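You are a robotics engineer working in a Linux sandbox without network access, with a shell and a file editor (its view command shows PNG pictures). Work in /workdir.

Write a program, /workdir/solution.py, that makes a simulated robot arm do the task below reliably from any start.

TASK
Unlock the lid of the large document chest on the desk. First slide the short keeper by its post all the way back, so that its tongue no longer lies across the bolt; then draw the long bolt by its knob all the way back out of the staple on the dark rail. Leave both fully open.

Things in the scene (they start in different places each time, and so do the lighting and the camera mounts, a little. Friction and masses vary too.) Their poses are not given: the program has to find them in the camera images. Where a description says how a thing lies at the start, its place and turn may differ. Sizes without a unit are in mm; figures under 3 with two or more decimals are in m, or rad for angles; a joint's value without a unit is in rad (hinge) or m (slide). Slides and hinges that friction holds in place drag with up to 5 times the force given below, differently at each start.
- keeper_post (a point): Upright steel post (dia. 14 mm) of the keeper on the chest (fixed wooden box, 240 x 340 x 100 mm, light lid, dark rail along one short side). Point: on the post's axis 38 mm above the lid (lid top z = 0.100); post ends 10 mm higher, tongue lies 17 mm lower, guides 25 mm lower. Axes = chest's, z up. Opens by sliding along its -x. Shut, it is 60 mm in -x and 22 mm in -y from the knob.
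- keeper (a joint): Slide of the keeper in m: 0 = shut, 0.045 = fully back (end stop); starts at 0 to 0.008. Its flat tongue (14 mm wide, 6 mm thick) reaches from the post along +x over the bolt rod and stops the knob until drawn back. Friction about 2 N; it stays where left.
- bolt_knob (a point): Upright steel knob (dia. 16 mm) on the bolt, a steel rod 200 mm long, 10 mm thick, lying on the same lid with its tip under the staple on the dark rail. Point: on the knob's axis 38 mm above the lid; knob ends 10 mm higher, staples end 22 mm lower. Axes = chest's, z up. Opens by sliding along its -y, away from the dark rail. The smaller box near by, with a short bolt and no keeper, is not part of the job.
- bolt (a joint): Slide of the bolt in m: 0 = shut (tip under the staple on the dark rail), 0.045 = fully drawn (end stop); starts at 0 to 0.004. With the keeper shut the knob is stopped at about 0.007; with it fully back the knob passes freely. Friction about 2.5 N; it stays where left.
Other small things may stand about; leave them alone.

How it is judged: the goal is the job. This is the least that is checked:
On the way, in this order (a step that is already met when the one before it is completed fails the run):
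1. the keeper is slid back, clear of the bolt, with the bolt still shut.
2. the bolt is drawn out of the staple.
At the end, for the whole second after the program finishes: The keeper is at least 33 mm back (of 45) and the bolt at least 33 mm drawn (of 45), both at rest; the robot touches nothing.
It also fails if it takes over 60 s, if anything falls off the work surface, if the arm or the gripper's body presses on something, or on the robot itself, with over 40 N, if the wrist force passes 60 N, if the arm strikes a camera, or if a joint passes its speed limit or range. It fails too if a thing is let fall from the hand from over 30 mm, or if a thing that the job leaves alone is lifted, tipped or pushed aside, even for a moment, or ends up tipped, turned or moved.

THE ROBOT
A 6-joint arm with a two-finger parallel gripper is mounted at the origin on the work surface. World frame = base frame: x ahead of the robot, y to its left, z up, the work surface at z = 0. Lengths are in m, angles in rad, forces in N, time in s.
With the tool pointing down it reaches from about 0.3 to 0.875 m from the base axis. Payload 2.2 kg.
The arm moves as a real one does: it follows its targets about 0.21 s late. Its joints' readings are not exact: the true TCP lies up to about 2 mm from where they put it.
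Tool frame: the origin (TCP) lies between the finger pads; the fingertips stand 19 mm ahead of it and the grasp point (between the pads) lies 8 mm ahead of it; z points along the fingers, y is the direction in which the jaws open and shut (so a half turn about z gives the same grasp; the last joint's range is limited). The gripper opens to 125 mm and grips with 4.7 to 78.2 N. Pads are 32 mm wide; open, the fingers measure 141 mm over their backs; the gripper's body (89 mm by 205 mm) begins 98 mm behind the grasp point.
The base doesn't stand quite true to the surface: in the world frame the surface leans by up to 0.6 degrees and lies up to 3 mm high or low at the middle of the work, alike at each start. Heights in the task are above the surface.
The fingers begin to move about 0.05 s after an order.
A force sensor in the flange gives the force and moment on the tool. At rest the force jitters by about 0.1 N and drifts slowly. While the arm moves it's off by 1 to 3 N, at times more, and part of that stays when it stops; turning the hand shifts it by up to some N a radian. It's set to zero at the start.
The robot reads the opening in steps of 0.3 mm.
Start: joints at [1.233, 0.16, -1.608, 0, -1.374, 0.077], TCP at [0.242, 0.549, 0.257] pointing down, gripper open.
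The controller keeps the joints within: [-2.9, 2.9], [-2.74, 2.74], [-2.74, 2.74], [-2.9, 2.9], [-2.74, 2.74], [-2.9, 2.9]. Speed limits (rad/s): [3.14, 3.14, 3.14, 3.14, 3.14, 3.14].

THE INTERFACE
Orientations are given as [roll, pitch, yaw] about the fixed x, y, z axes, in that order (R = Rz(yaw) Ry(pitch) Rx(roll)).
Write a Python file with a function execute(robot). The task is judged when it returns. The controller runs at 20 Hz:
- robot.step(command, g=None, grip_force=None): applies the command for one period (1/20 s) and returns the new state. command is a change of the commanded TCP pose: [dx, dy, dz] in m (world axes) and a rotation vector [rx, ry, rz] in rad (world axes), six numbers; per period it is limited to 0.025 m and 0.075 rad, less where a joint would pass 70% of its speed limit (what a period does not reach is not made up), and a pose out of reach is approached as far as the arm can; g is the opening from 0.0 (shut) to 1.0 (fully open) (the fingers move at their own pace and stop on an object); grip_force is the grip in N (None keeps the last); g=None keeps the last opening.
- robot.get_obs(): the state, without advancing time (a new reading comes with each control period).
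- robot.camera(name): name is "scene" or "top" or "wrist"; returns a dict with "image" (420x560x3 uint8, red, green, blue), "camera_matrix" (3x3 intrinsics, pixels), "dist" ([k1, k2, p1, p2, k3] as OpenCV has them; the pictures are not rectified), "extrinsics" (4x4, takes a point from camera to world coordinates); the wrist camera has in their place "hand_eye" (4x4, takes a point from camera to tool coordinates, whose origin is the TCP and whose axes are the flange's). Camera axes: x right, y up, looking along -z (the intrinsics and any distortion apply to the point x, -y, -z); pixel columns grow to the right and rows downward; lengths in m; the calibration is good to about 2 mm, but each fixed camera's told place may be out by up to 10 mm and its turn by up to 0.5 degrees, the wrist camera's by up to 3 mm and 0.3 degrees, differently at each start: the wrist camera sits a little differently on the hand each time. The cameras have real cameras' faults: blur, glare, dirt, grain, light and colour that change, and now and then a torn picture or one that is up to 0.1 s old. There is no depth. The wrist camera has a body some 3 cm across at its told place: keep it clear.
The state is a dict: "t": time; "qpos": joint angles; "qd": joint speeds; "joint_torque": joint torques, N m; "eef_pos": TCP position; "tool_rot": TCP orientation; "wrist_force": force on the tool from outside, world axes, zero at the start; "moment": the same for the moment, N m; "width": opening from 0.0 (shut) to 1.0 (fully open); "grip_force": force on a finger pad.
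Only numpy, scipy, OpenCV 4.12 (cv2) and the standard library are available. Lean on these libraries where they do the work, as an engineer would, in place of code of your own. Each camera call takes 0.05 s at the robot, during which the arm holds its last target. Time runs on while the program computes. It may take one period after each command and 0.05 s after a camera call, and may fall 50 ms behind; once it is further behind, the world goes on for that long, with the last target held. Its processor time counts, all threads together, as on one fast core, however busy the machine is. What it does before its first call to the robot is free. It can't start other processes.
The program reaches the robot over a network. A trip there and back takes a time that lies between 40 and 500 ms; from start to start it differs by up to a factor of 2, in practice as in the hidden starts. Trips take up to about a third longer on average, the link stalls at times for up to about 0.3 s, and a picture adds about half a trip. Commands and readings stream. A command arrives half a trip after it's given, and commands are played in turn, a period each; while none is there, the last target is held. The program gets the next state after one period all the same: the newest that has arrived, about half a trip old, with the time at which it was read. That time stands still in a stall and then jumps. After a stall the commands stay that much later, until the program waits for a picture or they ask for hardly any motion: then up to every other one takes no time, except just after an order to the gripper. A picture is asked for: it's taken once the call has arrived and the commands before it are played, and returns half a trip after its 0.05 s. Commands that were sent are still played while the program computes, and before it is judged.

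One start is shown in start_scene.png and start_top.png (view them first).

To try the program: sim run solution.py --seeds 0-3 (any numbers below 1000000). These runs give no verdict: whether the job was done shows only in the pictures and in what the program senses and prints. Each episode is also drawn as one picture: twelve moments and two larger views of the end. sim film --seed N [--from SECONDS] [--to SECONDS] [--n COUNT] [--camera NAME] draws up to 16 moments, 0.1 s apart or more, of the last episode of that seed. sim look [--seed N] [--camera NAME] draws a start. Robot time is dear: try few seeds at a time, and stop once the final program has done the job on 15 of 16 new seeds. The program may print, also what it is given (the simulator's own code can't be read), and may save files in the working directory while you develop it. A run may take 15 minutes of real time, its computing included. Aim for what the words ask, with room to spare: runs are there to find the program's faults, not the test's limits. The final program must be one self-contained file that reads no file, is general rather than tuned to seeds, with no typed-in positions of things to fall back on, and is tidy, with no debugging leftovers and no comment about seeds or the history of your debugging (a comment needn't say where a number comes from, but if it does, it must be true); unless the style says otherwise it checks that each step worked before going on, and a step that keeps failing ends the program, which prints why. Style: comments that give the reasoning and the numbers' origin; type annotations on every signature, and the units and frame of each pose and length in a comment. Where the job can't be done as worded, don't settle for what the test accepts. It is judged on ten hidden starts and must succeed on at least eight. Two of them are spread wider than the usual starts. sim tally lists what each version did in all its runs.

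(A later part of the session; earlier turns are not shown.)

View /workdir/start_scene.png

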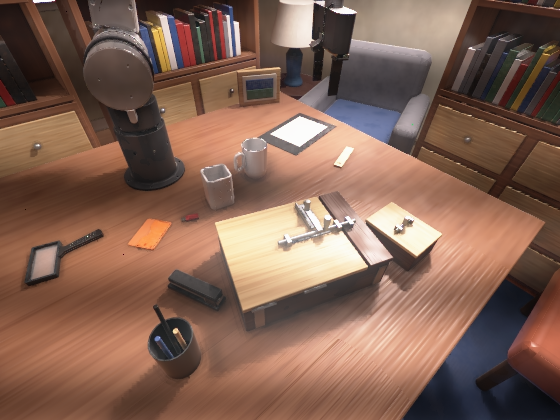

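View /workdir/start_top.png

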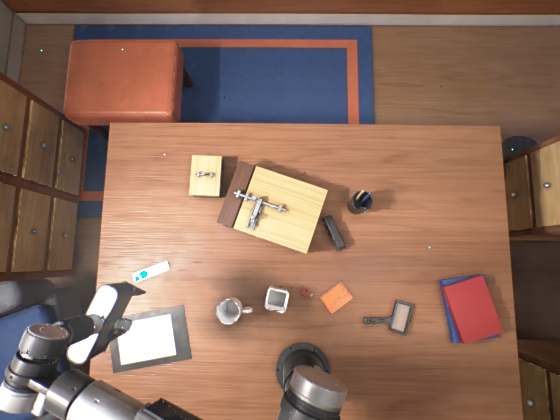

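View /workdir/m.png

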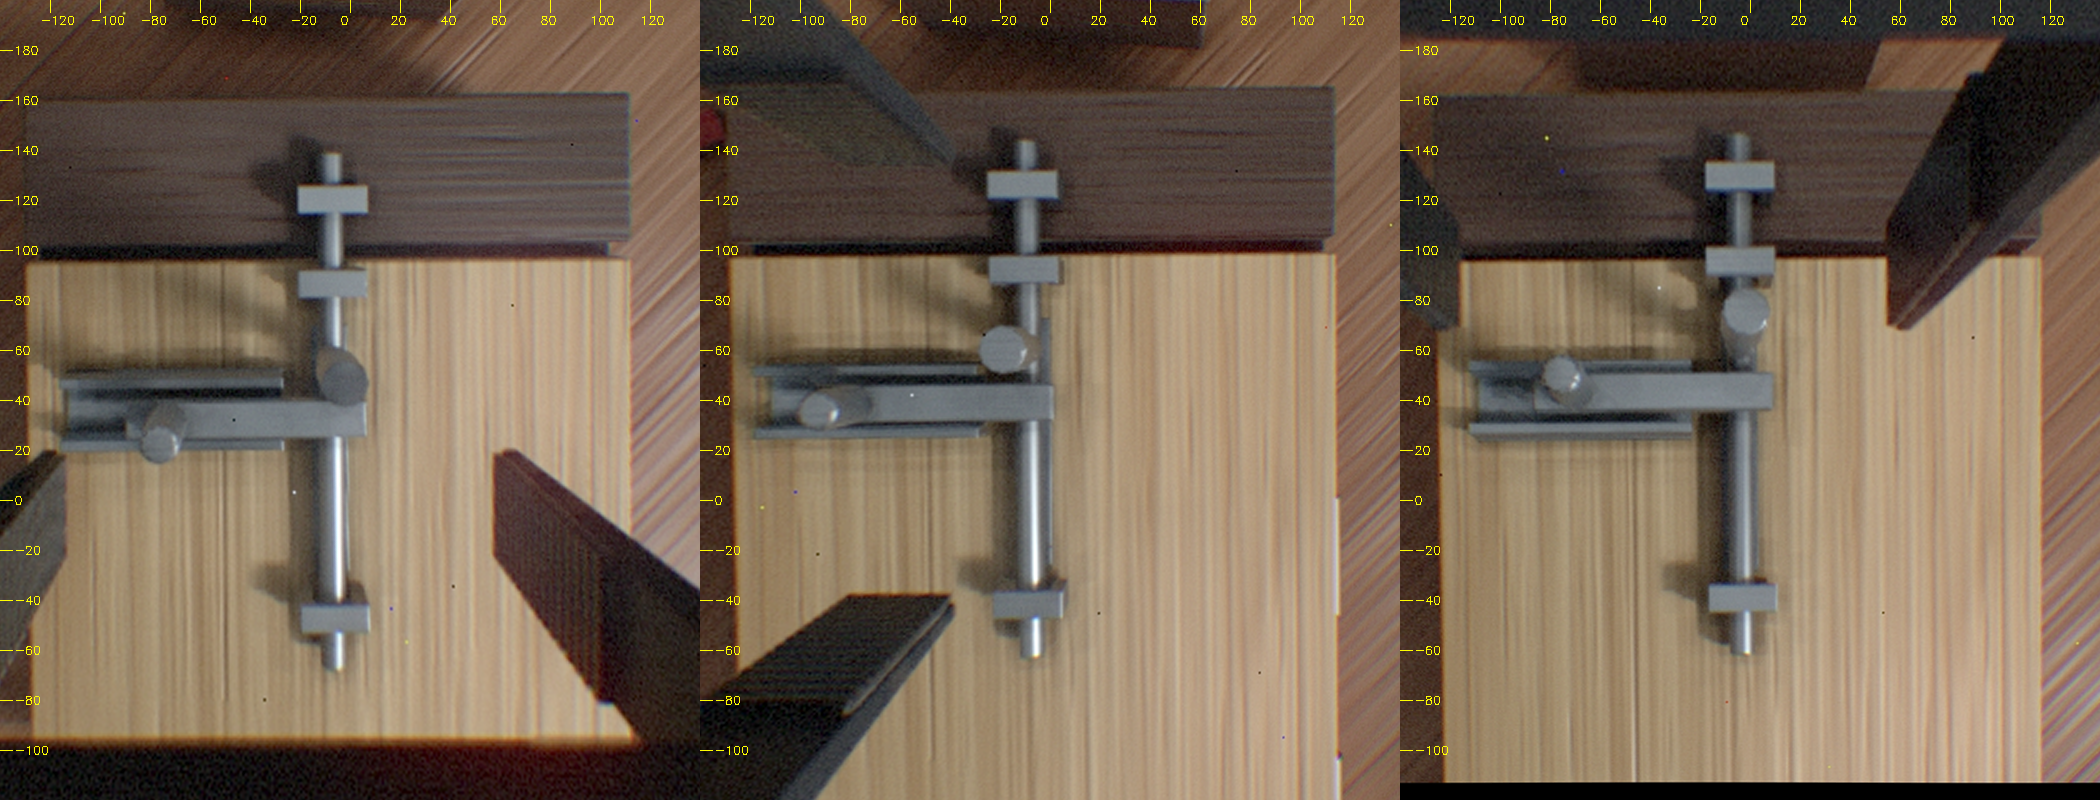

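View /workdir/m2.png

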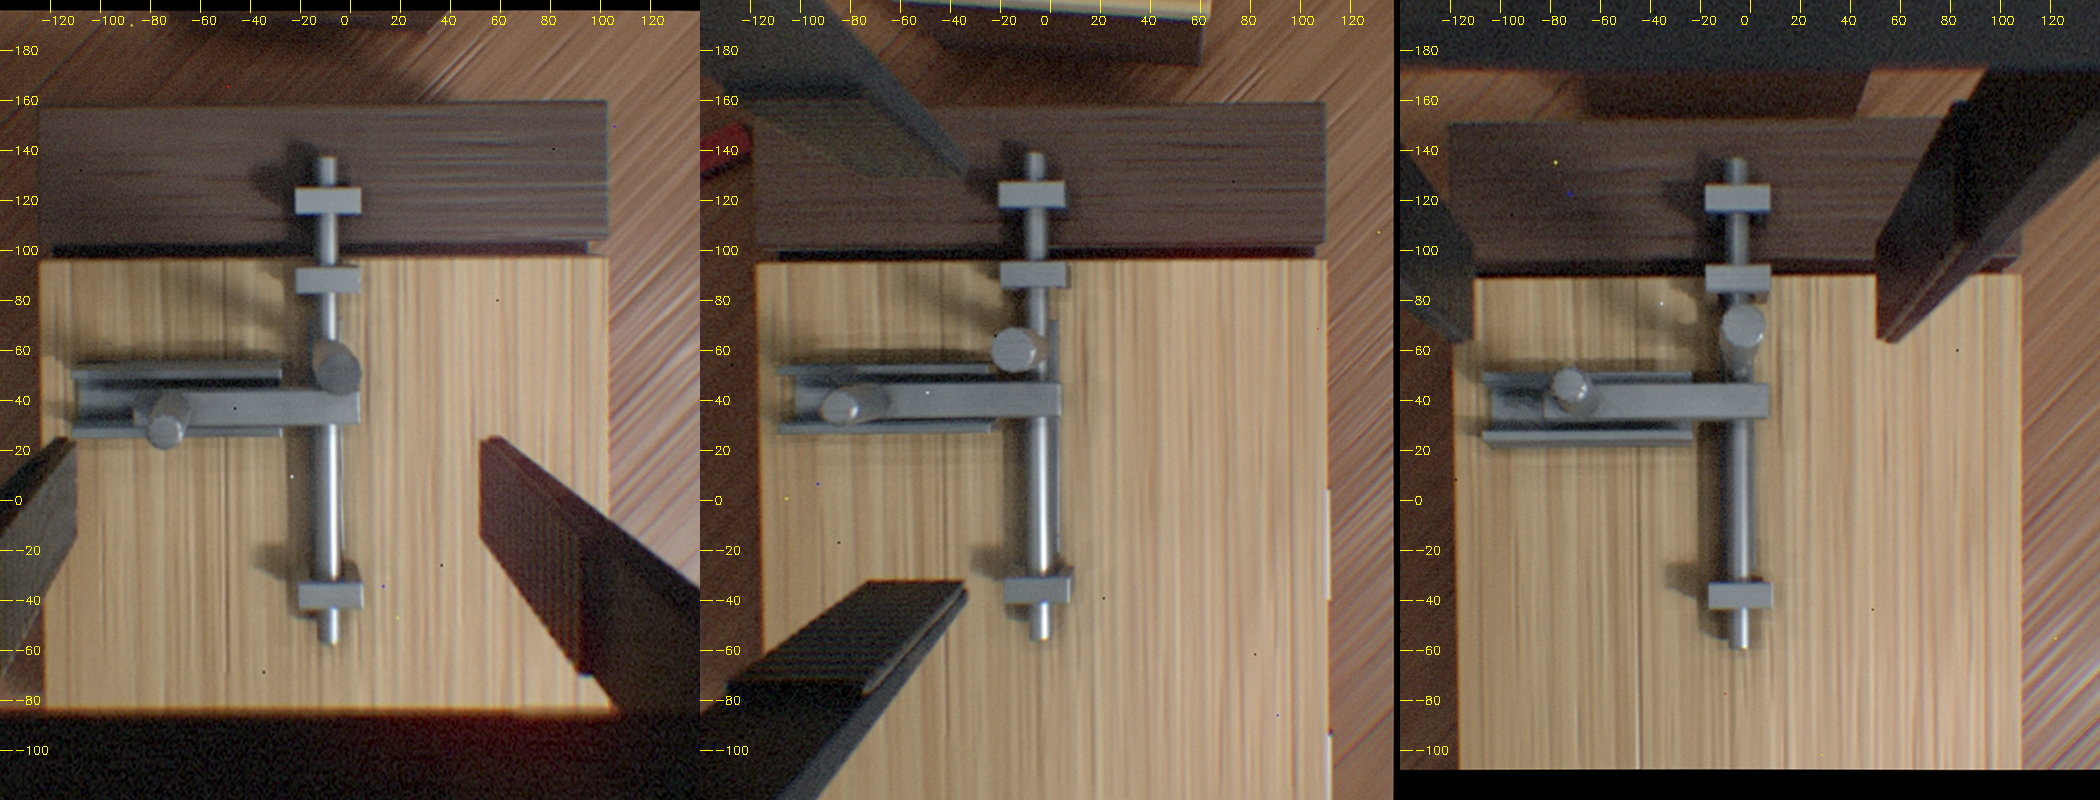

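```bash
cd /workdir; cat > head.py <<'E'
"""Unlock the document chest: slide the keeper back, then draw the bolt.

A fixed camera finds the chest roughly, and the wrist camera fits a model of its edges.
Each slide is then gripped by its upright, with the jaws closing along the slide, and
drawn until its end stop is felt. A last picture checks that it stayed open.

Units are m, rad, N and s throughout. Frames:
  world  the robot's base frame.
  chest  origin in the middle of the chest's top face, +y towards the dark rail, z up.
  tool   origin at the TCP, z along the fingers, y along the jaws' travel.
"""
from __future__ import annotations

from dataclasses import dataclass
from typing import Any

import cv2
import numpy as np
from scipy.ndimage import map_coordinates
from scipy.optimize import least_squares
from scipy.spatial.transform import Rotation

Array = np.ndarray


class Failure(Exception):
    """A step did not work; the message says why."""


# ---------------------------------------------------------------- the chest

# From the task's text.
LID_HEIGHT = 0.100                    # m above the desk
HALF_WIDTH, HALF_LENGTH = 0.120, 0.170  # m along chest x and y
TRAVEL = 0.045                        # m, either slide from shut to its end stop
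UPRIGHT_TOP = 0.048                   # m, chest z of the top of post and knob
TONGUE_TOP = 0.024                    # m, chest z: 6 mm thick about z = 21 mm
STAPLE_TOP, GUIDE_TOP = 0.016, 0.013  # m, chest z
# Measured in rectified wrist pictures; m, chest frame.
LID_END_Y, RAIL_START_Y = 0.104, 0.110
KNOB_Y = 0.068
KEEPER_Y = KNOB_Y - 0.022             # the task puts the post 22 mm in -y from the knob
STAPLE_YS = (0.130, 0.096, -0.030)
STAPLE_HALF_X, STAPLE_HALF_Y = 0.013, 0.005
GUIDE_XS, GUIDE_HALF_Y = (-0.102, -0.020), 0.013
TONGUE_END_X = 0.012                  # keeper shut
ROD_TIP_Y, ROD_Z = 0.146, 0.007       # bolt shut


def line(start: tuple[float, float], end: tuple[float, float], z: float,
         pitch: float = 0.002) -> Array:
    """Samples of a level edge, rows of [x, y, z, tangent x, y, z]; m, chest frame."""
    a, b = np.array([*start, z]), np.array([*end, z])
    length = np.linalg.norm(b - a)
    count = max(3, round(length / pitch))
    points = a + np.outer((np.arange(count) + 0.5) / count, b - a)
    return np.hstack([points, np.tile((b - a) / length, (count, 1))])


def circle(centre: tuple[float, float], radius: float, z: float) -> Array:
    """Samples of a level circle, in the rows of line(); m, chest frame."""
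    angle = np.linspace(0.0, 2 * np.pi, 24, endpoint=False)
    cos, sin = np.cos(angle), np.sin(angle)
    return np.column_stack([centre[0] + radius * cos, centre[1] + radius * sin,
                            np.full_like(cos, z), -sin, cos, np.zeros_like(cos)])


def fixed_edges() -> Array:
    """The chest's edges that stay put whatever the slides do; m, chest frame."""
    w, far = HALF_WIDTH, HALF_LENGTH
    edges = [line((-w, y), (w, y), 0.0, 0.004) for y in (-far, LID_END_Y, far)]
    edges += [line((x, -far), (x, far), 0.0, 0.004) for x in (-w, w)]
    for y in STAPLE_YS:
        for side in (-1, 1):
            end_x, flank_y = side * STAPLE_HALF_X, y + side * STAPLE_HALF_Y
            edges.append(line((-STAPLE_HALF_X, flank_y), (STAPLE_HALF_X, flank_y), STAPLE_TOP))
            edges.append(line((end_x, y - STAPLE_HALF_Y), (end_x, y + STAPLE_HALF_Y), STAPLE_TOP))
    return np.vstack(edges)


@dataclass(frozen=True)
class Slide:
    """One of the two sliding parts; lengths in m, chest frame, with the slide shut."""
    name: str
    upright: Array     # [x, y, 0] of the axis of the post or knob
    diameter: float    # of the post or knob
    opening: Array     # unit vector along which it opens
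    edges: Array       # samples of the edges that show how far it has moved


KEEPER = Slide(
    "keeper", np.array([-0.060, KEEPER_Y, 0.0]), 0.014, np.array([-1.0, 0.0, 0.0]),
    np.vstack([circle((-0.060, KEEPER_Y), 0.007, UPRIGHT_TOP),
               line((TONGUE_END_X, KEEPER_Y - 0.007), (TONGUE_END_X, KEEPER_Y + 0.007),
                    TONGUE_TOP, 0.001)]))
BOLT = Slide(
    "bolt", np.array([0.0, KNOB_Y, 0.0]), 0.016, np.array([0.0, -1.0, 0.0]),
    np.vstack([circle((0.0, KNOB_Y), 0.008, UPRIGHT_TOP)]
              + [line((-0.004, y), (0.004, y), ROD_Z, 0.001)
                 for y in (ROD_TIP_Y, ROD_TIP_Y - 0.200)]))
FIXED_EDGES = fixed_edges()


@dataclass(frozen=True)
class ChestPose:
    """Where the chest frame lies in the world frame."""
    origin: Array  # m
    yaw: float     # rad about world z

    def turn(self, vectors: Array) -> Array:
        """Directions from chest axes to world axes."""
        return vectors @ Rotation.from_euler("z", self.yaw).as_matrix().T

    def to_world(self, points: Array) -> Array:
        """Points (m) from the chest frame to the world frame."""
        return self.origin + self.turn(points)


# ---------------------------------------------------------------- seeing

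# Pixels of the wrist picture that the wide open hand covers, with a margin for the
# camera's mounting; traced in wrist pictures.
HAND_OUTLINE = np.array([(0, 318), (85, 318), (178, 224), (205, 224), (205, 296), (170, 340),
                         (410, 340), (374, 296), (374, 224), (408, 224), (530, 318),
                         (560, 318), (560, 420), (0, 420)], np.int32)


class View:
    """A picture together with the pose of the camera that took it."""

    def __init__(self, shot: dict[str, Any], tool_pose: Array | None = None) -> None:
        """tool_pose: 4x4, tool to world (m), needed for a wrist picture only."""
        self.matrix, self.dist = shot["camera_matrix"], shot["dist"]
        self.clear = np.zeros(shot["image"].shape[:2], np.float32)  # 1 where the scene shows
        self.clear[3:-3, 3:-3] = 1.0
        if tool_pose is None:
            self.pose = shot["extrinsics"]  # 4x4, camera to world, m
        else:
            self.pose = tool_pose @ shot["hand_eye"]
            cv2.fillPoly(self.clear, [HAND_OUTLINE], 0.0)
        # Logarithms make contrast independent of exposure; the offset calms dark grain.
        smooth = cv2.GaussianBlur(shot["image"].astype(np.float32), (0, 0), 0.8)
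        self.log = np.log(smooth + np.float32(0.1 * smooth.mean() + 1.0))

    def project(self, points: Array) -> Array:
        """Pixels [column, row] of points (..., 3; m, world frame)."""
        local = (points - self.pose[:3, 3]) @ self.pose[:3, :3] * [1.0, -1.0, -1.0]
        local = local.reshape(-1, 3)
        # The lens model folds back far outside the picture, so such rays are held at
        # 50 degrees off axis, which is just outside it.
        local[:, :2] = np.clip(local[:, :2] / np.maximum(local[:, 2:], 1e-3), -1.2, 1.2)
        local[:, 2] = 1.0
        pixels, _ = cv2.projectPoints(local, np.zeros(3), np.zeros(3), self.matrix, self.dist)
        return pixels.reshape(*points.shape[:-1], 2)

    def edge_strength(self, edges: Array, chest: ChestPose,
                      offsets: Array) -> tuple[Array, Array, Array, Array]:
        """Colour change across model edges (chest frame), at offsets (pixels) from them.

        Returns the edges' pixels, their unit normals in the picture, the strength per
        sample and offset, and which samples are in plain view.
        """
        pixels = self.project(chest.to_world(edges[:, :3]))
        along = self.project(chest.to_world(edges[:, :3] + 0.001 * edges[:, 3:])) - pixels
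        along /= np.maximum(np.linalg.norm(along, axis=1, keepdims=True), 1e-9)
        normals = along[:, ::-1] * [1.0, -1.0]
        at = pixels[:, None] + normals[:, None] * offsets[None, :, None]

        def sample(image: Array, where: Array) -> Array:
            """Values of an image at fractional pixels."""
            return cv2.remap(image, where.astype(np.float32), None, cv2.INTER_LINEAR)

        step = sample(self.log, at + normals[:, None]) - sample(self.log, at - normals[:, None])
        # Shadows and wood grain change mostly the brightness, while steel against wood
        # changes the hue too, so hue counts for more.
        grey = step.mean(axis=2)
        hue = np.linalg.norm(step - grey[..., None], axis=2)
        return pixels, normals, np.hypot(grey, 2.0 * hue), sample(self.clear, at).min(axis=1) > 0.99


def band_pass(image: Array) -> Array:
    """Keeps detail a few cells wide: drops both grain and uneven lighting."""
    return cv2.GaussianBlur(image, (0, 0), 0.8) - cv2.GaussianBlur(image, (0, 0), 3.0)


def match_chest(view: View, centre: Array, reach: float, yaws: Array) -> tuple[ChestPose, float]:
    """Best template match for the chest, and its score (about 1 if good, under 0.5 if false).

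    Searches within reach (m) of centre ([x, y], m, world frame), over yaws (rad, world).
    """
    cell, radius = 0.005, 45  # m, and cells: covers the chest's half diagonal of 208 mm
    count = round(reach / cell) + radius
    ticks = np.arange(-count, count + 1) * cell
    x, y = np.meshgrid(centre[0] + ticks, centre[1] + ticks)
    # The picture is laid flat on a plane between the lid and the top of the steelwork.
    pixels = view.project(np.dstack([x, y, np.full_like(x, LID_HEIGHT + 0.005)]))
    pixels = pixels.astype(np.float32)
    flat = cv2.remap(view.log, pixels, None, cv2.INTER_LINEAR, borderMode=cv2.BORDER_REPLICATE)
    clear = cv2.remap(view.clear, pixels, None, cv2.INTER_LINEAR)
    # Brightness shows lid and rail; blueness shows the steel, which tells the two ends
    # apart. tanh keeps strong edges of other things from outvoting a faint chest.
    features = [np.tanh(band_pass(channel) / 0.06) * clear
                for channel in (flat[..., 1], flat[..., 2] - flat[..., :2].mean(axis=2))]
    u, v = np.meshgrid(*[np.arange(-radius, radius + 1) * cell] * 2)
    best, best_score = ChestPose(np.array([*centre, LID_HEIGHT]), 0.0), -np.inf
    for yaw in yaws:
        a, b = u * np.cos(yaw) + v * np.sin(yaw), v * np.cos(yaw) - u * np.sin(yaw)
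        wood = ((abs(a) < HALF_WIDTH) & (abs(b) < HALF_LENGTH)) * np.where(b < LID_END_Y, 1.0, -0.5)
        steel = (((abs(a) < 0.007) & (b > ROD_TIP_Y - 0.200) & (b < ROD_TIP_Y))
                 | ((a > GUIDE_XS[0]) & (a < 0.0) & (abs(b - KEEPER_Y) < GUIDE_HALF_Y)))
        scores = [cv2.matchTemplate(feature, band_pass(template.astype(np.float32)),
                                    cv2.TM_CCOEFF_NORMED)
                  for feature, template in zip(features, (wood, steel))]
        # The weaker match counts extra: both wood and steel must be there.
        _, score, _, (column, row) = cv2.minMaxLoc(np.minimum(*scores) + np.mean(scores, axis=0))
        if score > best_score:
            place = np.array([x[0, column + radius], y[row + radius, 0], LID_HEIGHT])
            best, best_score = ChestPose(place, float(yaw)), score
    return best, best_score


def fit_chest(view: View, chest: ChestPose) -> tuple[ChestPose, float]:
    """Refines a pose that is within some 8 mm by pulling the model onto the picture's edges.

    Returns the pose and the share of visible edge samples that lie within 1.5 pixels.
    """
    share = 0.0
    for search in (12.0, 8.0, 4.0, 3.0):  # pixels; a pixel is about 1 mm on the lid
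        offsets = np.arange(-search, search + 0.1, 0.25)
        pixels, normals, strength, visible = view.edge_strength(FIXED_EDGES, chest, offsets)
        if visible.sum() < 100:
            return chest, 0.0
        found = (pixels + normals * offsets[strength.argmax(axis=1), None])[visible]
        points, normals = FIXED_EDGES[visible, :3], normals[visible]

        def misfit(pose: Array) -> Array:
            """Pixels between model and found edges for a pose [x, y, z (m), yaw], world frame."""
            model = view.project(ChestPose(pose[:3], pose[3]).to_world(points))
            return np.sum((model - found) * normals, axis=1)

        fit = least_squares(misfit, [*chest.origin, chest.yaw], loss="cauchy",
                            f_scale=search / 4, x_scale=[1e-3, 1e-3, 1e-3, 1e-2], max_nfev=15)
        chest, share = ChestPose(fit.x[:3], float(fit.x[3])), float(np.mean(abs(fit.fun) < 1.5))
    return chest, share


def slide_scores(view: View, chest: ChestPose, slide: Slide, values: Array) -> Array:
    """How well the slide's edges fit the picture at each of the values (m from shut)."""
    shifts = np.hstack([np.outer(values, slide.opening), np.zeros((len(values), 3))])
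    edges = (slide.edges[None] + shifts[:, None]).reshape(-1, 6)
    _, _, strength, visible = view.edge_strength(edges, chest, np.array([-0.5, 0.0, 0.5]))
    # Capped, so that many faint edges in the right places beat one bright glint.
    return (np.tanh(strength.max(axis=1) / 0.2) * visible).reshape(len(values), -1).mean(axis=1)
E
cat > t_fit.py <<'E'
from head import *
import pickle,glob,time
np.set_printoptions(precision=4,suppress=True)
def tp(o):
    T=np.eye(4);T[:3,:3]=Rotation.from_euler('xyz',o['tool_rot']).as_matrix();T[:3,3]=o['eef_pos'];return T
def draw(c,V,ch,qs):
    im=c['image'].astype(np.float32); im=np.clip(im/np.percentile(im,98),0,1)**.8*255
    im=cv2.resize(im.astype(np.uint8),None,fx=2,fy=2,interpolation=cv2.INTER_CUBIC)
    for P,col in [(FIXED_EDGES[:,:3],(0,255,0))]+[(s.edges[:,:3]+q*s.opening,(255,0,0)) for s,q in zip((KEEPER,BOLT),qs)]:
        for u in V.project(ch.to_world(P)): cv2.circle(im,tuple(np.round((u*2+.5)*8).astype(int).tolist()),6,col,-1,cv2.LINE_AA,3)
    return im
if __name__=='__main__':
  R=[]
  for f in sorted(glob.glob('data/v_*')):
    b,v,log,top,sc=pickle.load(open(f,'rb')); r=[]
    for s in (top,sc):
        t=time.process_time();ch,s=match_chest(View(s),np.array([.55,0]),.45,np.radians(np.arange(-180,180,3))); print(ch,s,time.process_time()-t)
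    for c,o in v:
        t=time.process_time()
        V=View(c,tp(o)); c1,s=match_chest(V,ch.origin[:2],.05,ch.yaw+np.radians(np.arange(-8,8.1,1)))
        c2,sh=fit_chest(V,c1); vals=np.arange(-.004,.05,.0005)
        S=[slide_scores(V,c2,k,vals) for k in (KEEPER,BOLT)]; qs=[vals[x.argmax()] for x in S]
        print(c1.origin,round(s,2),c2.origin,round(c2.yaw,4),round(sh,2),np.array(qs),[(round(x.max(),2),round(x[abs(vals-q)>.004].max(),2)) for x,q in zip(S,qs)],round(time.process_time()-t,2))
        r.append(draw(c,V,c2,qs)[60:700,250:950])
    R.append(np.hstack(r[1:]))
  cv2.imwrite('m.png',np.vstack(R)[...,::-1])
E
python3 t_fit.py
```

View /workdir/m.png

```text
ChestPose(origin=array([0.54 , 0.055, 0.1  ]), yaw=-0.3665191429188092) 0.7607564926147461 0.6854620899999999
ChestPose(origin=array([0.53, 0.06, 0.1 ]), yaw=-0.3141592653589793) 0.744425356388092 0.6817969499999998
[0.53  0.055 0.1  ] 0.88 [0.5313 0.0561 0.1008] -0.3404 0.84 [0.0015 0.0015] [(np.float32(0.61), np.float32(0.36)), (np.float32(0.67), np.float32(0.38))] 0.16
[0.53  0.055 0.1  ] 0.9 [0.5313 0.0554 0.0995] -0.3389 0.77 [0.003  0.0025] [(np.float32(0.64), np.float32(0.31)), (np.float32(0.59), np.float32(0.33))] 0.15
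[0.53  0.055 0.1  ] 0.96 [0.5302 0.0565 0.1016] -0.3404 0.77 [0.002  0.0025] [(np.float32(0.69), np.float32(0.43)), (np.float32(0.67), np.float32(0.51))] 0.16
[0.53  0.055 0.1  ] 0.91 [0.5298 0.0581 0.1005] -0.3431 0.82 [0.002 0.   ] [(np.float32(0.73), np.float32(0.37)), (np.float32(0.63), np.float32(0.62))] 0.12
ChestPose(origin=array([0.545, 0.025, 0.1  ]), yaw=0.7853981633974483) 0.9581540822982788 0.8010882399999999
ChestPose(origin=array([0.56 , 0.005, 0.1  ]), yaw=0.7853981633974483) 0.8447533845901489 0.7455523300000007
[0.55 0.01 0.1 ] 0.64 [0.5499 0.009  0.101 ] 0.7926 0.68 [0.001  0.0015] [(np.float32(0.93), np.float32(0.62)), (np.float32(0.92), np.float32(0.69))] 0.17
[0.55  0.005 0.1  ] 0.68 [0.5495 0.0088 0.1008] 0.7906 0.7 [0.001 0.002] [(np.float32(0.89), np.float32(0.56)), (np.float32(0.91), np.float32(0.57))] 0.17
[0.55 0.01 0.1 ] 0.87 [0.5497 0.0121 0.1   ] 0.7948 0.75 [0.0005 0.001 ] [(np.float32(0.9), np.float32(0.62)), (np.float32(0.91), np.float32(0.67))] 0.19
[0.555 0.01  0.1  ] 0.8 [0.5523 0.0121 0.0999] 0.7935 0.85 [ 0.001 -0.001] [(np.float32(0.95), np.float32(0.7)), (np.float32(0.82), np.float32(0.71))] 0.14
```

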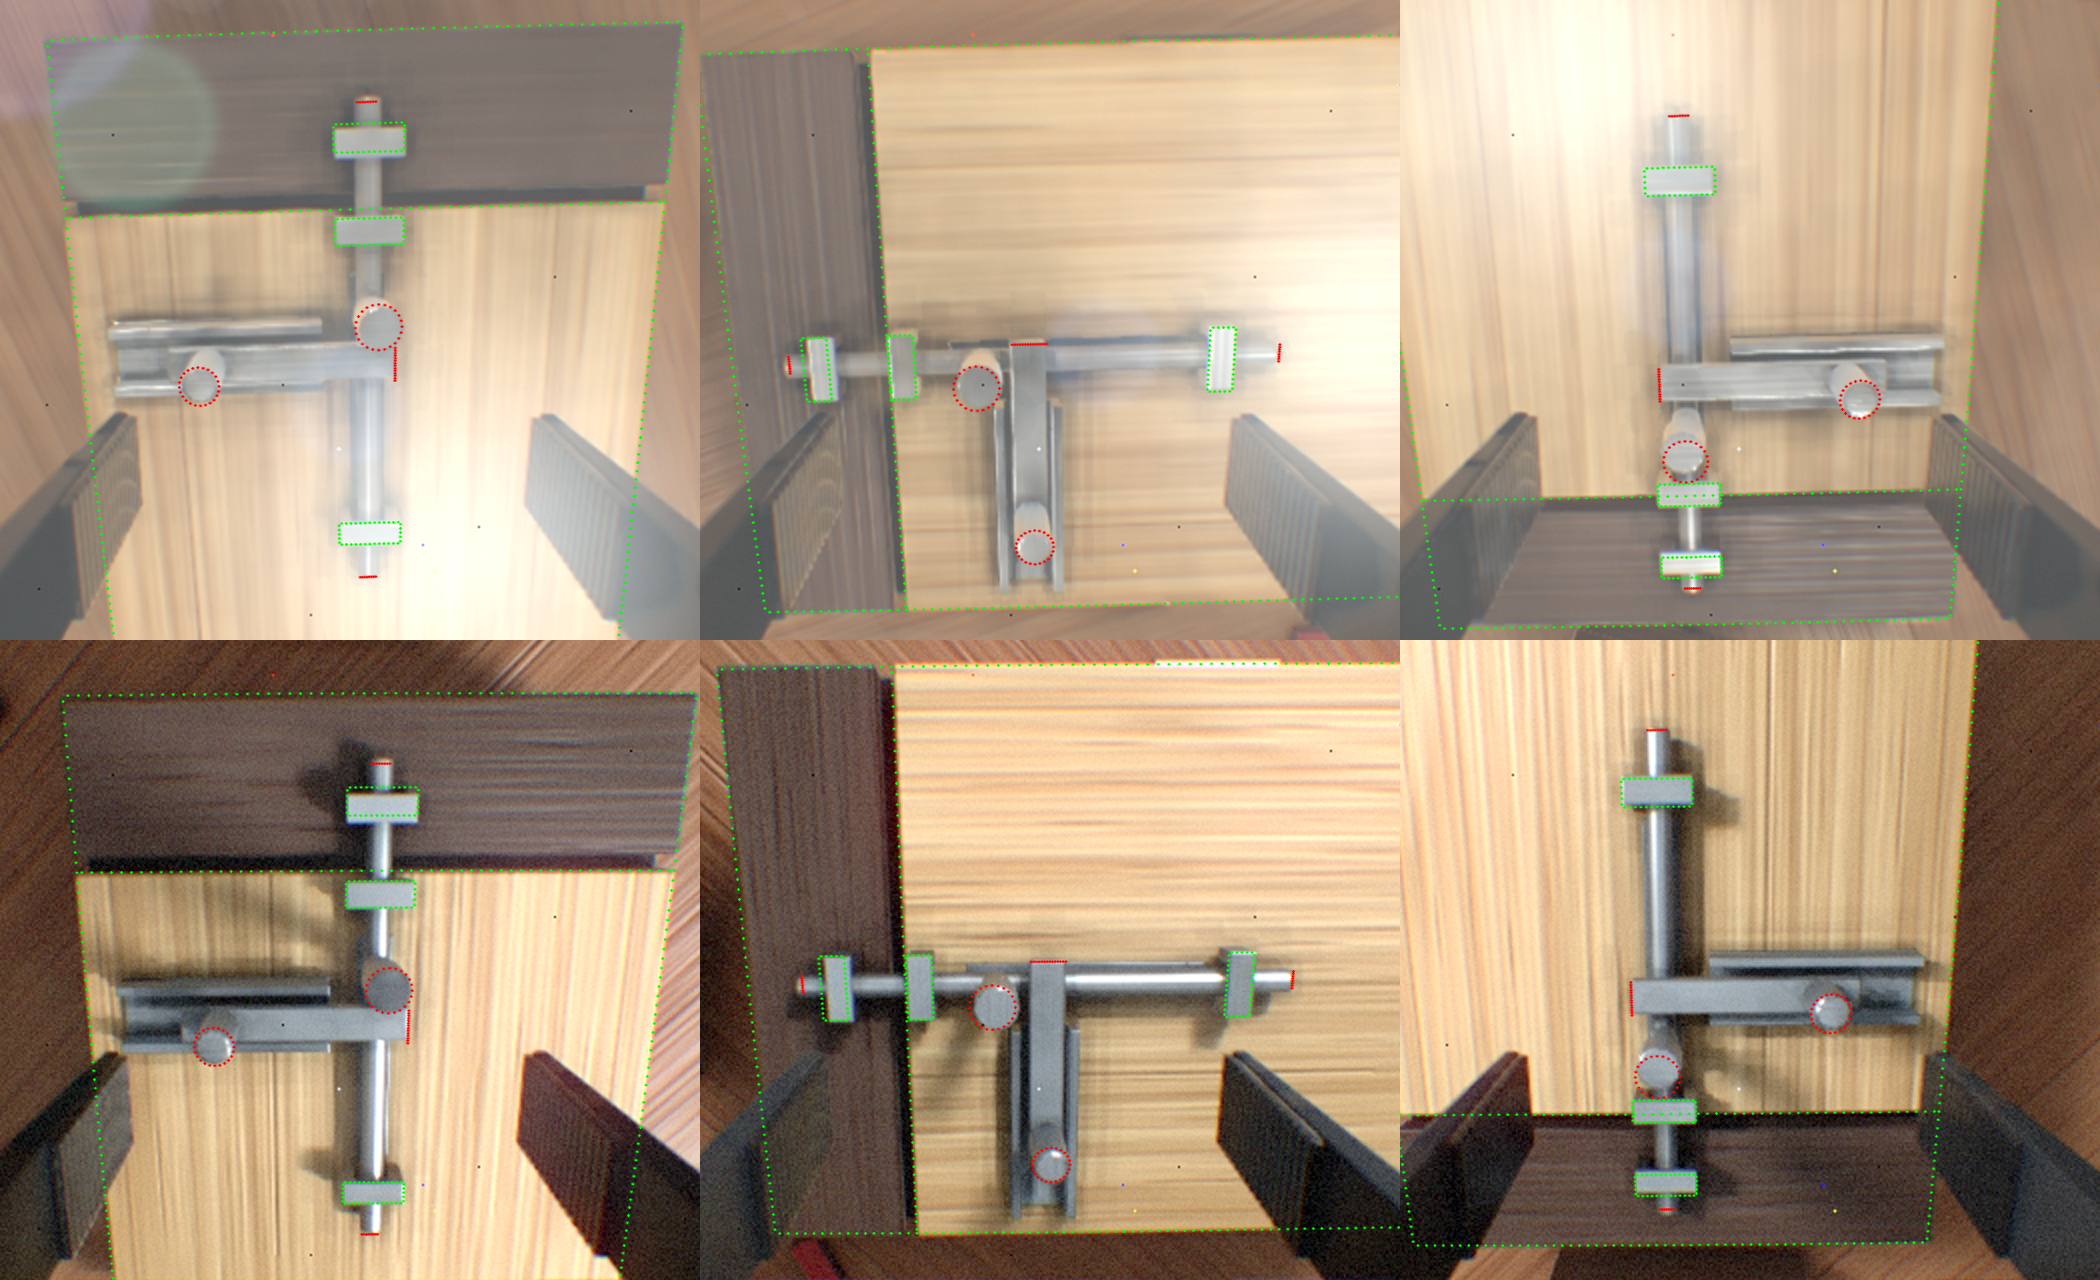

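```bash
cd /workdir; sed -i 's/STAPLE_YS = (0.130/STAPLE_YS = (0.128/' head.py; (cat head.py; cat <<'E'
import pickle
def down(y): return Rotation.from_euler('xyz',[np.pi,0,y])
def tp(o):
    T=np.eye(4);T[:3,:3]=Rotation.from_euler('xyz',o['tool_rot']).as_matrix();T[:3,3]=o['eef_pos'];return T
def execute(robot):
    np.set_printoptions(precision=4, suppress=True)
    ch,s=match_chest(View(robot.camera('top')),np.array([.55,0]),.45,np.radians(np.arange(-180,180,3)))
    o=robot.get_obs(); st={'p':o['eef_pos'].copy(),'R':Rotation.from_euler('xyz',o['tool_rot'])}
    log=[];views=[]
    def step(d,g=None,f=None):
        o=robot.step(d,g,f); st['p']=st['p']+d[:3]; log.append((st['p'],o)); return o
    def hold(n,g=None,f=None):
        for k in range(n): o=step(np.zeros(6),g,f)
        return o
    def move(p,yaw,g=None,v=.011):
        dp=p-st['p']; dr=(down(yaw)*st['R'].inv()).as_rotvec()
        n=int(max(np.linalg.norm(dp)/v,np.linalg.norm(dr)/.04,6))
        for k in np.diff((1-np.cos(np.linspace(0,np.pi,n+1)))/2): step(np.r_[dp*k,dr*k],g)
        st['R']=down(yaw); return hold(16)
    def look(ch):
        c=robot.camera('wrist'); o=robot.get_obs(); views.append((c,o)); V=View(c,tp(o))
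        c1,s=match_chest(V,ch.origin[:2],.05,ch.yaw+np.radians(np.arange(-8,8.1,1))); c2,sh=fit_chest(V,c1)
        vals=np.arange(-.004,.05,.0005)
        print(o['t'],c2,s,sh,[vals[slide_scores(V,c2,k,vals).argmax()] for k in (KEEPER,BOLT)]); return c2
    marks=[]
    for sl,a,F in ((KEEPER,np.pi/2,10),(BOLT,0,20)):
        yaw=ch.yaw+a
        move(ch.to_world(np.array([-.03,.04,.11])),yaw,1.); ch=look(ch); yaw=ch.yaw+a
        p=ch.to_world(sl.upright+.006*sl.opening+[0,0,.05]); d=ch.turn(sl.opening)
        move(p+[0,0,.035],yaw,.4); o=move(p,yaw,v=.003); f0=o['wrist_force']; i0=len(log)
        o=hold(25,0.,F); print('grip',o['width']*125,o['grip_force'],o['wrist_force']-f0)
        for k in range(28): step(np.r_[d*.001,0,0,0])
        for k in range(100):
            o=step(np.r_[d*.0002,0,0,0])
            if np.linalg.norm(o['wrist_force']-f0)>22: break
        hold(15); hold(20,.3)
        move(st['p']+[0,0,.04],yaw,v=.004)
        marks.append((i0,len(log),p,d,f0))
    move(ch.to_world(np.array([-.03,.04,.11])),yaw,1.); look(ch)
    pickle.dump((marks,views,log),open('data/c_%d.pkl'%(round(ch.origin[0]*1000)),'wb'))
E
) > probe3.py; sim run probe3.py --seeds 3
python3 -c "
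import pickle,glob,numpy as np
np.set_printoptions(precision=1,suppress=True)
m,v,log=pickle.load(open(glob.glob('data/c_*')[0],'rb'))
for i0,i1,p,d,f0 in m:
  n=np.cross([0,0,1],d)
  for c,o in log[i0:i1-20:3]:
    f=o['wrist_force']-f0
    print('%.2f cmd %.1f pos %.1f f %.1f %.1f %.1f w %.1f g %.1f'%(o['t'],(c-p)@d*1e3,(o['eef_pos']-p)@d*1e3,f@d,f@n,f[2],o['width']*125,o['grip_force']))
  print()
"
```

```text
seed 3: ran (36.52 s, 0.13 s of it while the program computed)
  peaks (forces smoothed over 0.04 s; joint_speed as a share of its limit): {'wrist_N': 20.74, 'joint_speed': 0.39}
  printed:
    4.4417 ChestPose(origin=array([ 0.6519, -0.035 ,  0.1004]), yaw=0.11837490844223116) 0.8709148168563843 0.8044871794871795 [np.float64(0.006500000000000001), np.float64(0.0005000000000000004)]
    grip 13.578654830454253 10.003600269556046 [-2.8578 -0.2662  1.3783]
    20.6167 ChestPose(origin=array([ 0.6544, -0.0353,  0.0999]), yaw=0.11730696895078517) 0.946743369102478 0.8070175438596491 [np.float64(0.044), np.float64(0.0)]
    grip 15.31210012795905 20.01299584195195 [-1.2457  3.6846 -0.4387]
    35.1417 ChestPose(origin=array([ 0.6547, -0.0351,  0.0999]), yaw=0.11748828324770764) 0.907926619052887 0.7788944723618091 [np.float64(0.041999999999999996), np.float64(0.044)]
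seed 3 drawn, picture: /workdir/pics/film_4_3.png
1 run
6.94 cmd -0.0 pos -1.0 f 0.5 -0.2 -0.1 w 50.0 g 0.0
7.10 cmd -0.0 pos -1.0 f 0.5 -0.1 0.2 w 50.0 g 0.0
7.24 cmd -0.0 pos -1.0 f -0.0 0.2 0.1 w 26.6 g 0.0
7.41 cmd -0.0 pos -0.2 f 2.8 -0.5 2.6 w 13.6 g 10.0
7.56 cmd -0.0 pos -0.2 f 3.0 -0.1 1.9 w 13.6 g 10.0
7.69 cmd -0.0 pos -0.2 f 3.2 -0.0 1.6 w 13.6 g 10.0
7.86 cmd -0.0 pos -0.2 f 3.0 -0.2 1.7 w 13.6 g 10.0
8.00 cmd -0.0 pos -0.2 f 2.8 -0.1 1.8 w 13.6 g 10.0
8.16 cmd -0.0 pos -0.2 f 2.9 -0.1 1.4 w 13.6 g 10.0
8.30 cmd 3.0 pos -0.2 f 2.9 -0.1 1.8 w 13.6 g 10.0
8.45 cmd 6.0 pos -0.2 f 2.6 -0.2 3.2 w 13.6 g 10.0
8.57 cmd 9.0 pos -0.1 f -1.1 0.1 1.5 w 13.6 g 10.0
8.74 cmd 12.0 pos 1.1 f -5.1 -0.5 -1.9 w 13.6 g 10.0
8.91 cmd 15.0 pos 4.6 f -5.1 1.0 -2.3 w 13.6 g 10.0
9.06 cmd 18.0 pos 7.6 f -5.5 0.9 -2.3 w 13.6 g 10.0
9.21 cmd 21.0 pos 10.5 f -4.9 2.1 -2.0 w 13.6 g 10.0
9.36 cmd 24.0 pos 13.5 f -5.1 2.2 -2.5 w 13.6 g 10.0
9.49 cmd 27.0 pos 16.2 f -5.5 2.9 -2.2 w 13.6 g 10.0
9.66 cmd 28.4 pos 19.5 f -5.8 3.0 -2.5 w 13.6 g 10.0
9.78 cmd 29.0 pos 22.0 f -5.6 3.3 -2.8 w 13.6 g 10.0
9.96 cmd 29.6 pos 24.5 f -5.2 3.6 -2.5 w 13.6 g 10.0
10.11 cmd 30.2 pos 25.4 f -5.7 3.2 -3.0 w 13.6 g 10.0
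10.25 cmd 30.8 pos 26.0 f -5.3 4.0 -3.0 w 13.6 g 10.0
10.41 cmd 31.4 pos 26.6 f -5.3 3.9 -3.2 w 13.6 g 10.0
10.56 cmd 32.0 pos 27.2 f -5.2 3.3 -2.8 w 13.6 g 10.0
10.71 cmd 32.6 pos 27.8 f -5.3 3.9 -2.8 w 13.6 g 10.0
10.85 cmd 33.2 pos 28.4 f -5.6 3.9 -2.9 w 13.6 g 10.0
11.01 cmd 33.8 pos 29.0 f -5.9 3.6 -2.9 w 13.6 g 10.0
11.08 cmd 34.4 pos 29.3 f -6.0 3.7 -3.2 w 13.6 g 10.0
11.31 cmd 35.0 pos 30.2 f -5.6 3.6 -3.3 w 13.6 g 10.0
11.46 cmd 35.6 pos 30.8 f -5.3 3.6 -3.4 w 13.6 g 10.0
11.60 cmd 36.2 pos 31.4 f -5.0 3.7 -3.4 w 13.6 g 10.0
11.76 cmd 36.8 pos 32.0 f -5.1 3.4 -3.4 w 13.6 g 10.0
11.91 cmd 37.4 pos 32.6 f -5.6 3.4 -3.7 w 13.6 g 10.0
12.04 cmd 38.0 pos 33.1 f -5.2 3.2 -3.3 w 13.6 g 10.0
12.19 cmd 38.6 pos 33.7 f -5.7 3.4 -3.0 w 13.6 g 10.0
12.36 cmd 39.2 pos 34.4 f -5.9 3.5 -2.9 w 13.6 g 10.0
12.51 cmd 39.8 pos 35.0 f -4.9 3.1 -3.2 w 13.6 g 10.0
12.66 cmd 40.4 pos 35.6 f -5.6 3.4 -3.5 w 13.6 g 10.0
12.81 cmd 41.0 pos 36.2 f -5.1 3.2 -2.6 w 13.6 g 10.0
12.94 cmd 41.6 pos 36.7 f -5.7 3.2 -3.2 w 13.6 g 10.0
13.09 cmd 42.2 pos 37.3 f -5.3 3.1 -3.2 w 13.6 g 10.0
13.23 cmd 42.8 pos 37.9 f -5.3 3.6 -3.3 w 13.6 g 10.0
13.38 cmd 43.4 pos 38.1 f -6.2 3.5 -4.0 w 13.6 g 10.0
13.55 cmd 44.0 pos 38.2 f -7.4 3.0 -4.7 w 13.6 g 10.0
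13.71 cmd 44.6 pos 38.2 f -8.5 3.4 -6.0 w 13.6 g 10.0
13.85 cmd 45.2 pos 38.3 f -9.2 3.6 -6.4 w 13.6 g 10.0
14.00 cmd 45.8 pos 38.3 f -10.0 3.2 -7.0 w 13.6 g 10.0
14.15 cmd 46.4 pos 38.4 f -11.2 3.2 -8.3 w 13.6 g 10.0
14.30 cmd 47.0 pos 38.4 f -12.4 3.4 -9.1 w 13.6 g 10.0
14.46 cmd 47.6 pos 38.5 f -13.4 3.6 -10.3 w 13.9 g 10.0
14.60 cmd 48.0 pos 38.5 f -13.7 3.4 -11.2 w 13.9 g 10.0
14.76 cmd 48.0 pos 38.6 f -14.8 3.4 -12.3 w 13.9 g 10.0
14.91 cmd 48.0 pos 38.6 f -15.7 3.4 -12.8 w 13.9 g 10.0
14.93 cmd 48.0 pos 38.6 f -15.8 3.6 -12.8 w 13.9 g 10.0
15.19 cmd 48.0 pos 38.6 f -16.2 3.6 -13.2 w 13.9 g 10.0
15.33 cmd 48.0 pos 38.6 f -16.1 3.7 -13.3 w 13.9 g 10.0
15.51 cmd 48.0 pos 39.5 f -13.5 3.5 -10.6 w 15.9 g 6.0
15.63 cmd 48.0 pos 47.6 f -0.4 -1.4 -0.2 w 35.0 g 0.0
15.81 cmd 48.0 pos 47.6 f -1.0 0.7 0.0 w 37.6 g 0.0
15.94 cmd 48.0 pos 47.4 f -0.9 0.7 0.0 w 37.6 g 0.0
16.09 cmd 48.0 pos 47.6 f -0.1 0.6 -1.1 w 37.6 g 0.0
16.24 cmd 48.0 pos 47.8 f -0.4 0.3 -0.6 w 37.6 g 0.0
16.41 cmd 48.0 pos 47.4 f 0.3 0.7 -0.2 w 37.6 g 0.0
16.55 cmd 48.0 pos 47.2 f 0.1 0.5 -0.5 w 37.6 g 0.0

23.12 cmd 0.0 pos 0.3 f 0.4 -0.2 0.4 w 50.0 g 0.0
23.27 cmd 0.0 pos 0.3 f 0.1 0.1 -0.0 w 50.0 g 0.0
23.43 cmd 0.0 pos -0.5 f -4.2 -0.2 0.1 w 20.2 g 2.1
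23.58 cmd 0.0 pos -0.8 f -0.6 -0.4 -0.3 w 15.3 g 20.0
23.73 cmd 0.0 pos -0.7 f -2.4 -0.5 -0.1 w 15.3 g 20.0
23.86 cmd 0.0 pos -0.7 f -3.5 -0.4 -0.2 w 15.3 g 20.0
24.00 cmd 0.0 pos -0.7 f -3.5 -0.5 -0.0 w 15.3 g 20.0
24.18 cmd 0.0 pos -0.4 f -3.5 -0.7 -0.5 w 15.3 g 20.0
24.33 cmd 0.0 pos -0.3 f -3.8 -0.8 -0.4 w 15.3 g 20.0
24.48 cmd 3.0 pos -0.3 f -3.6 -0.5 -0.7 w 15.3 g 20.0
24.63 cmd 6.0 pos -0.2 f -3.5 -1.0 -0.3 w 15.3 g 20.0
24.77 cmd 9.0 pos 0.5 f -3.4 -0.7 1.0 w 15.3 g 20.0
24.93 cmd 12.0 pos 4.5 f -3.6 0.1 1.8 w 15.3 g 20.0
25.08 cmd 15.0 pos 8.2 f -4.0 0.1 2.7 w 15.3 g 20.0
25.23 cmd 18.0 pos 11.5 f -4.3 0.1 2.2 w 15.3 g 20.0
25.36 cmd 21.0 pos 14.1 f -3.0 0.2 2.6 w 15.3 g 20.0
25.53 cmd 24.0 pos 17.6 f -3.3 -0.6 1.5 w 15.3 g 20.0
25.68 cmd 27.0 pos 20.5 f -2.7 -0.5 1.7 w 15.3 g 20.0
25.83 cmd 28.4 pos 23.5 f -3.2 0.5 1.1 w 15.3 g 20.0
25.95 cmd 29.0 pos 25.7 f -3.8 0.9 -0.3 w 15.3 g 20.0
26.12 cmd 29.6 pos 28.2 f -4.1 0.5 -0.5 w 15.3 g 20.0
26.27 cmd 30.2 pos 29.0 f -4.1 0.9 -1.5 w 15.3 g 20.0
26.43 cmd 30.8 pos 29.6 f -3.6 1.2 -1.8 w 15.3 g 20.0
26.58 cmd 31.4 pos 30.3 f -3.8 1.2 -2.5 w 15.3 g 20.0
26.73 cmd 32.0 pos 30.8 f -3.1 1.8 -3.4 w 15.3 g 20.0
26.88 cmd 32.6 pos 31.5 f -3.1 2.4 -3.7 w 15.3 g 20.0
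27.02 cmd 33.2 pos 32.0 f -3.4 2.4 -4.6 w 15.3 g 20.0
27.18 cmd 33.8 pos 32.7 f -2.8 2.7 -5.4 w 15.3 g 20.0
27.33 cmd 34.4 pos 33.2 f -2.9 2.5 -6.0 w 15.3 g 20.0
27.48 cmd 35.0 pos 33.8 f -3.4 2.3 -6.5 w 15.3 g 20.0
27.62 cmd 35.6 pos 34.4 f -3.3 2.9 -7.0 w 15.3 g 20.0
27.77 cmd 36.2 pos 35.0 f -2.7 2.7 -7.1 w 15.3 g 20.0
27.93 cmd 36.8 pos 35.6 f -2.3 2.9 -6.2 w 15.3 g 20.0
28.06 cmd 37.4 pos 36.1 f -3.0 2.4 -6.5 w 15.3 g 20.0
28.23 cmd 38.0 pos 36.8 f -2.5 2.8 -6.5 w 15.3 g 20.0
28.38 cmd 38.6 pos 37.4 f -2.9 3.2 -6.6 w 15.3 g 20.0
28.52 cmd 39.2 pos 37.9 f -3.4 3.2 -6.0 w 15.3 g 20.0
28.68 cmd 39.8 pos 38.6 f -3.7 3.3 -6.2 w 15.3 g 20.0
28.83 cmd 40.4 pos 39.2 f -4.0 3.4 -6.7 w 15.3 g 20.0
28.98 cmd 41.0 pos 39.7 f -4.1 3.3 -6.5 w 15.3 g 20.0
29.12 cmd 41.6 pos 39.7 f -5.5 3.1 -6.2 w 15.3 g 20.0
29.28 cmd 42.2 pos 39.7 f -7.1 3.0 -6.1 w 15.3 g 20.0
29.41 cmd 42.8 pos 39.7 f -7.5 3.2 -5.3 w 15.3 g 20.0
29.58 cmd 43.4 pos 39.8 f -8.8 3.5 -5.3 w 15.3 g 20.0
29.73 cmd 44.0 pos 39.8 f -10.0 3.1 -4.6 w 15.3 g 20.0
29.88 cmd 44.6 pos 39.8 f -10.9 3.2 -4.4 w 15.3 g 20.0
30.02 cmd 45.2 pos 39.9 f -11.7 3.0 -4.1 w 15.3 g 20.0
30.17 cmd 45.8 pos 39.9 f -12.6 3.1 -3.7 w 15.3 g 20.0
30.33 cmd 46.4 pos 39.9 f -13.3 2.8 -3.9 w 15.3 g 20.0
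30.48 cmd 47.0 pos 39.9 f -14.0 3.0 -3.7 w 15.3 g 20.0
30.62 cmd 47.6 pos 40.0 f -15.4 3.0 -3.2 w 15.6 g 20.0
30.77 cmd 48.0 pos 40.0 f -16.3 2.9 -2.9 w 15.6 g 20.0
30.89 cmd 48.0 pos 40.0 f -17.1 2.9 -2.7 w 15.6 g 20.0
31.08 cmd 48.0 pos 40.1 f -18.0 2.7 -2.6 w 15.6 g 20.0
31.23 cmd 48.0 pos 40.1 f -18.0 2.6 -2.8 w 15.6 g 20.0
31.37 cmd 48.0 pos 40.1 f -18.3 2.3 -2.7 w 15.6 g 20.0
31.53 cmd 48.0 pos 40.1 f -18.3 2.6 -2.3 w 15.6 g 20.0
31.65 cmd 48.0 pos 40.1 f -18.4 2.5 -2.4 w 15.6 g 20.0
31.83 cmd 48.0 pos 49.0 f -0.5 0.6 -1.9 w 35.0 g 0.9
31.97 cmd 48.0 pos 50.2 f -0.8 -0.0 -0.3 w 37.3 g 0.4
32.12 cmd 48.0 pos 50.2 f 0.3 -0.5 -0.5 w 37.6 g 0.0
32.27 cmd 48.0 pos 49.9 f -0.2 -1.0 -0.7 w 37.6 g 0.0
32.43 cmd 48.0 pos 49.7 f 0.1 -1.2 -1.0 w 37.6 g 0.0
32.58 cmd 48.0 pos 49.6 f 0.6 -1.3 -0.4 w 37.6 g 0.0
32.72 cmd 48.0 pos 49.5 f 0.3 -1.6 -0.5 w 37.6 g 0.0
```

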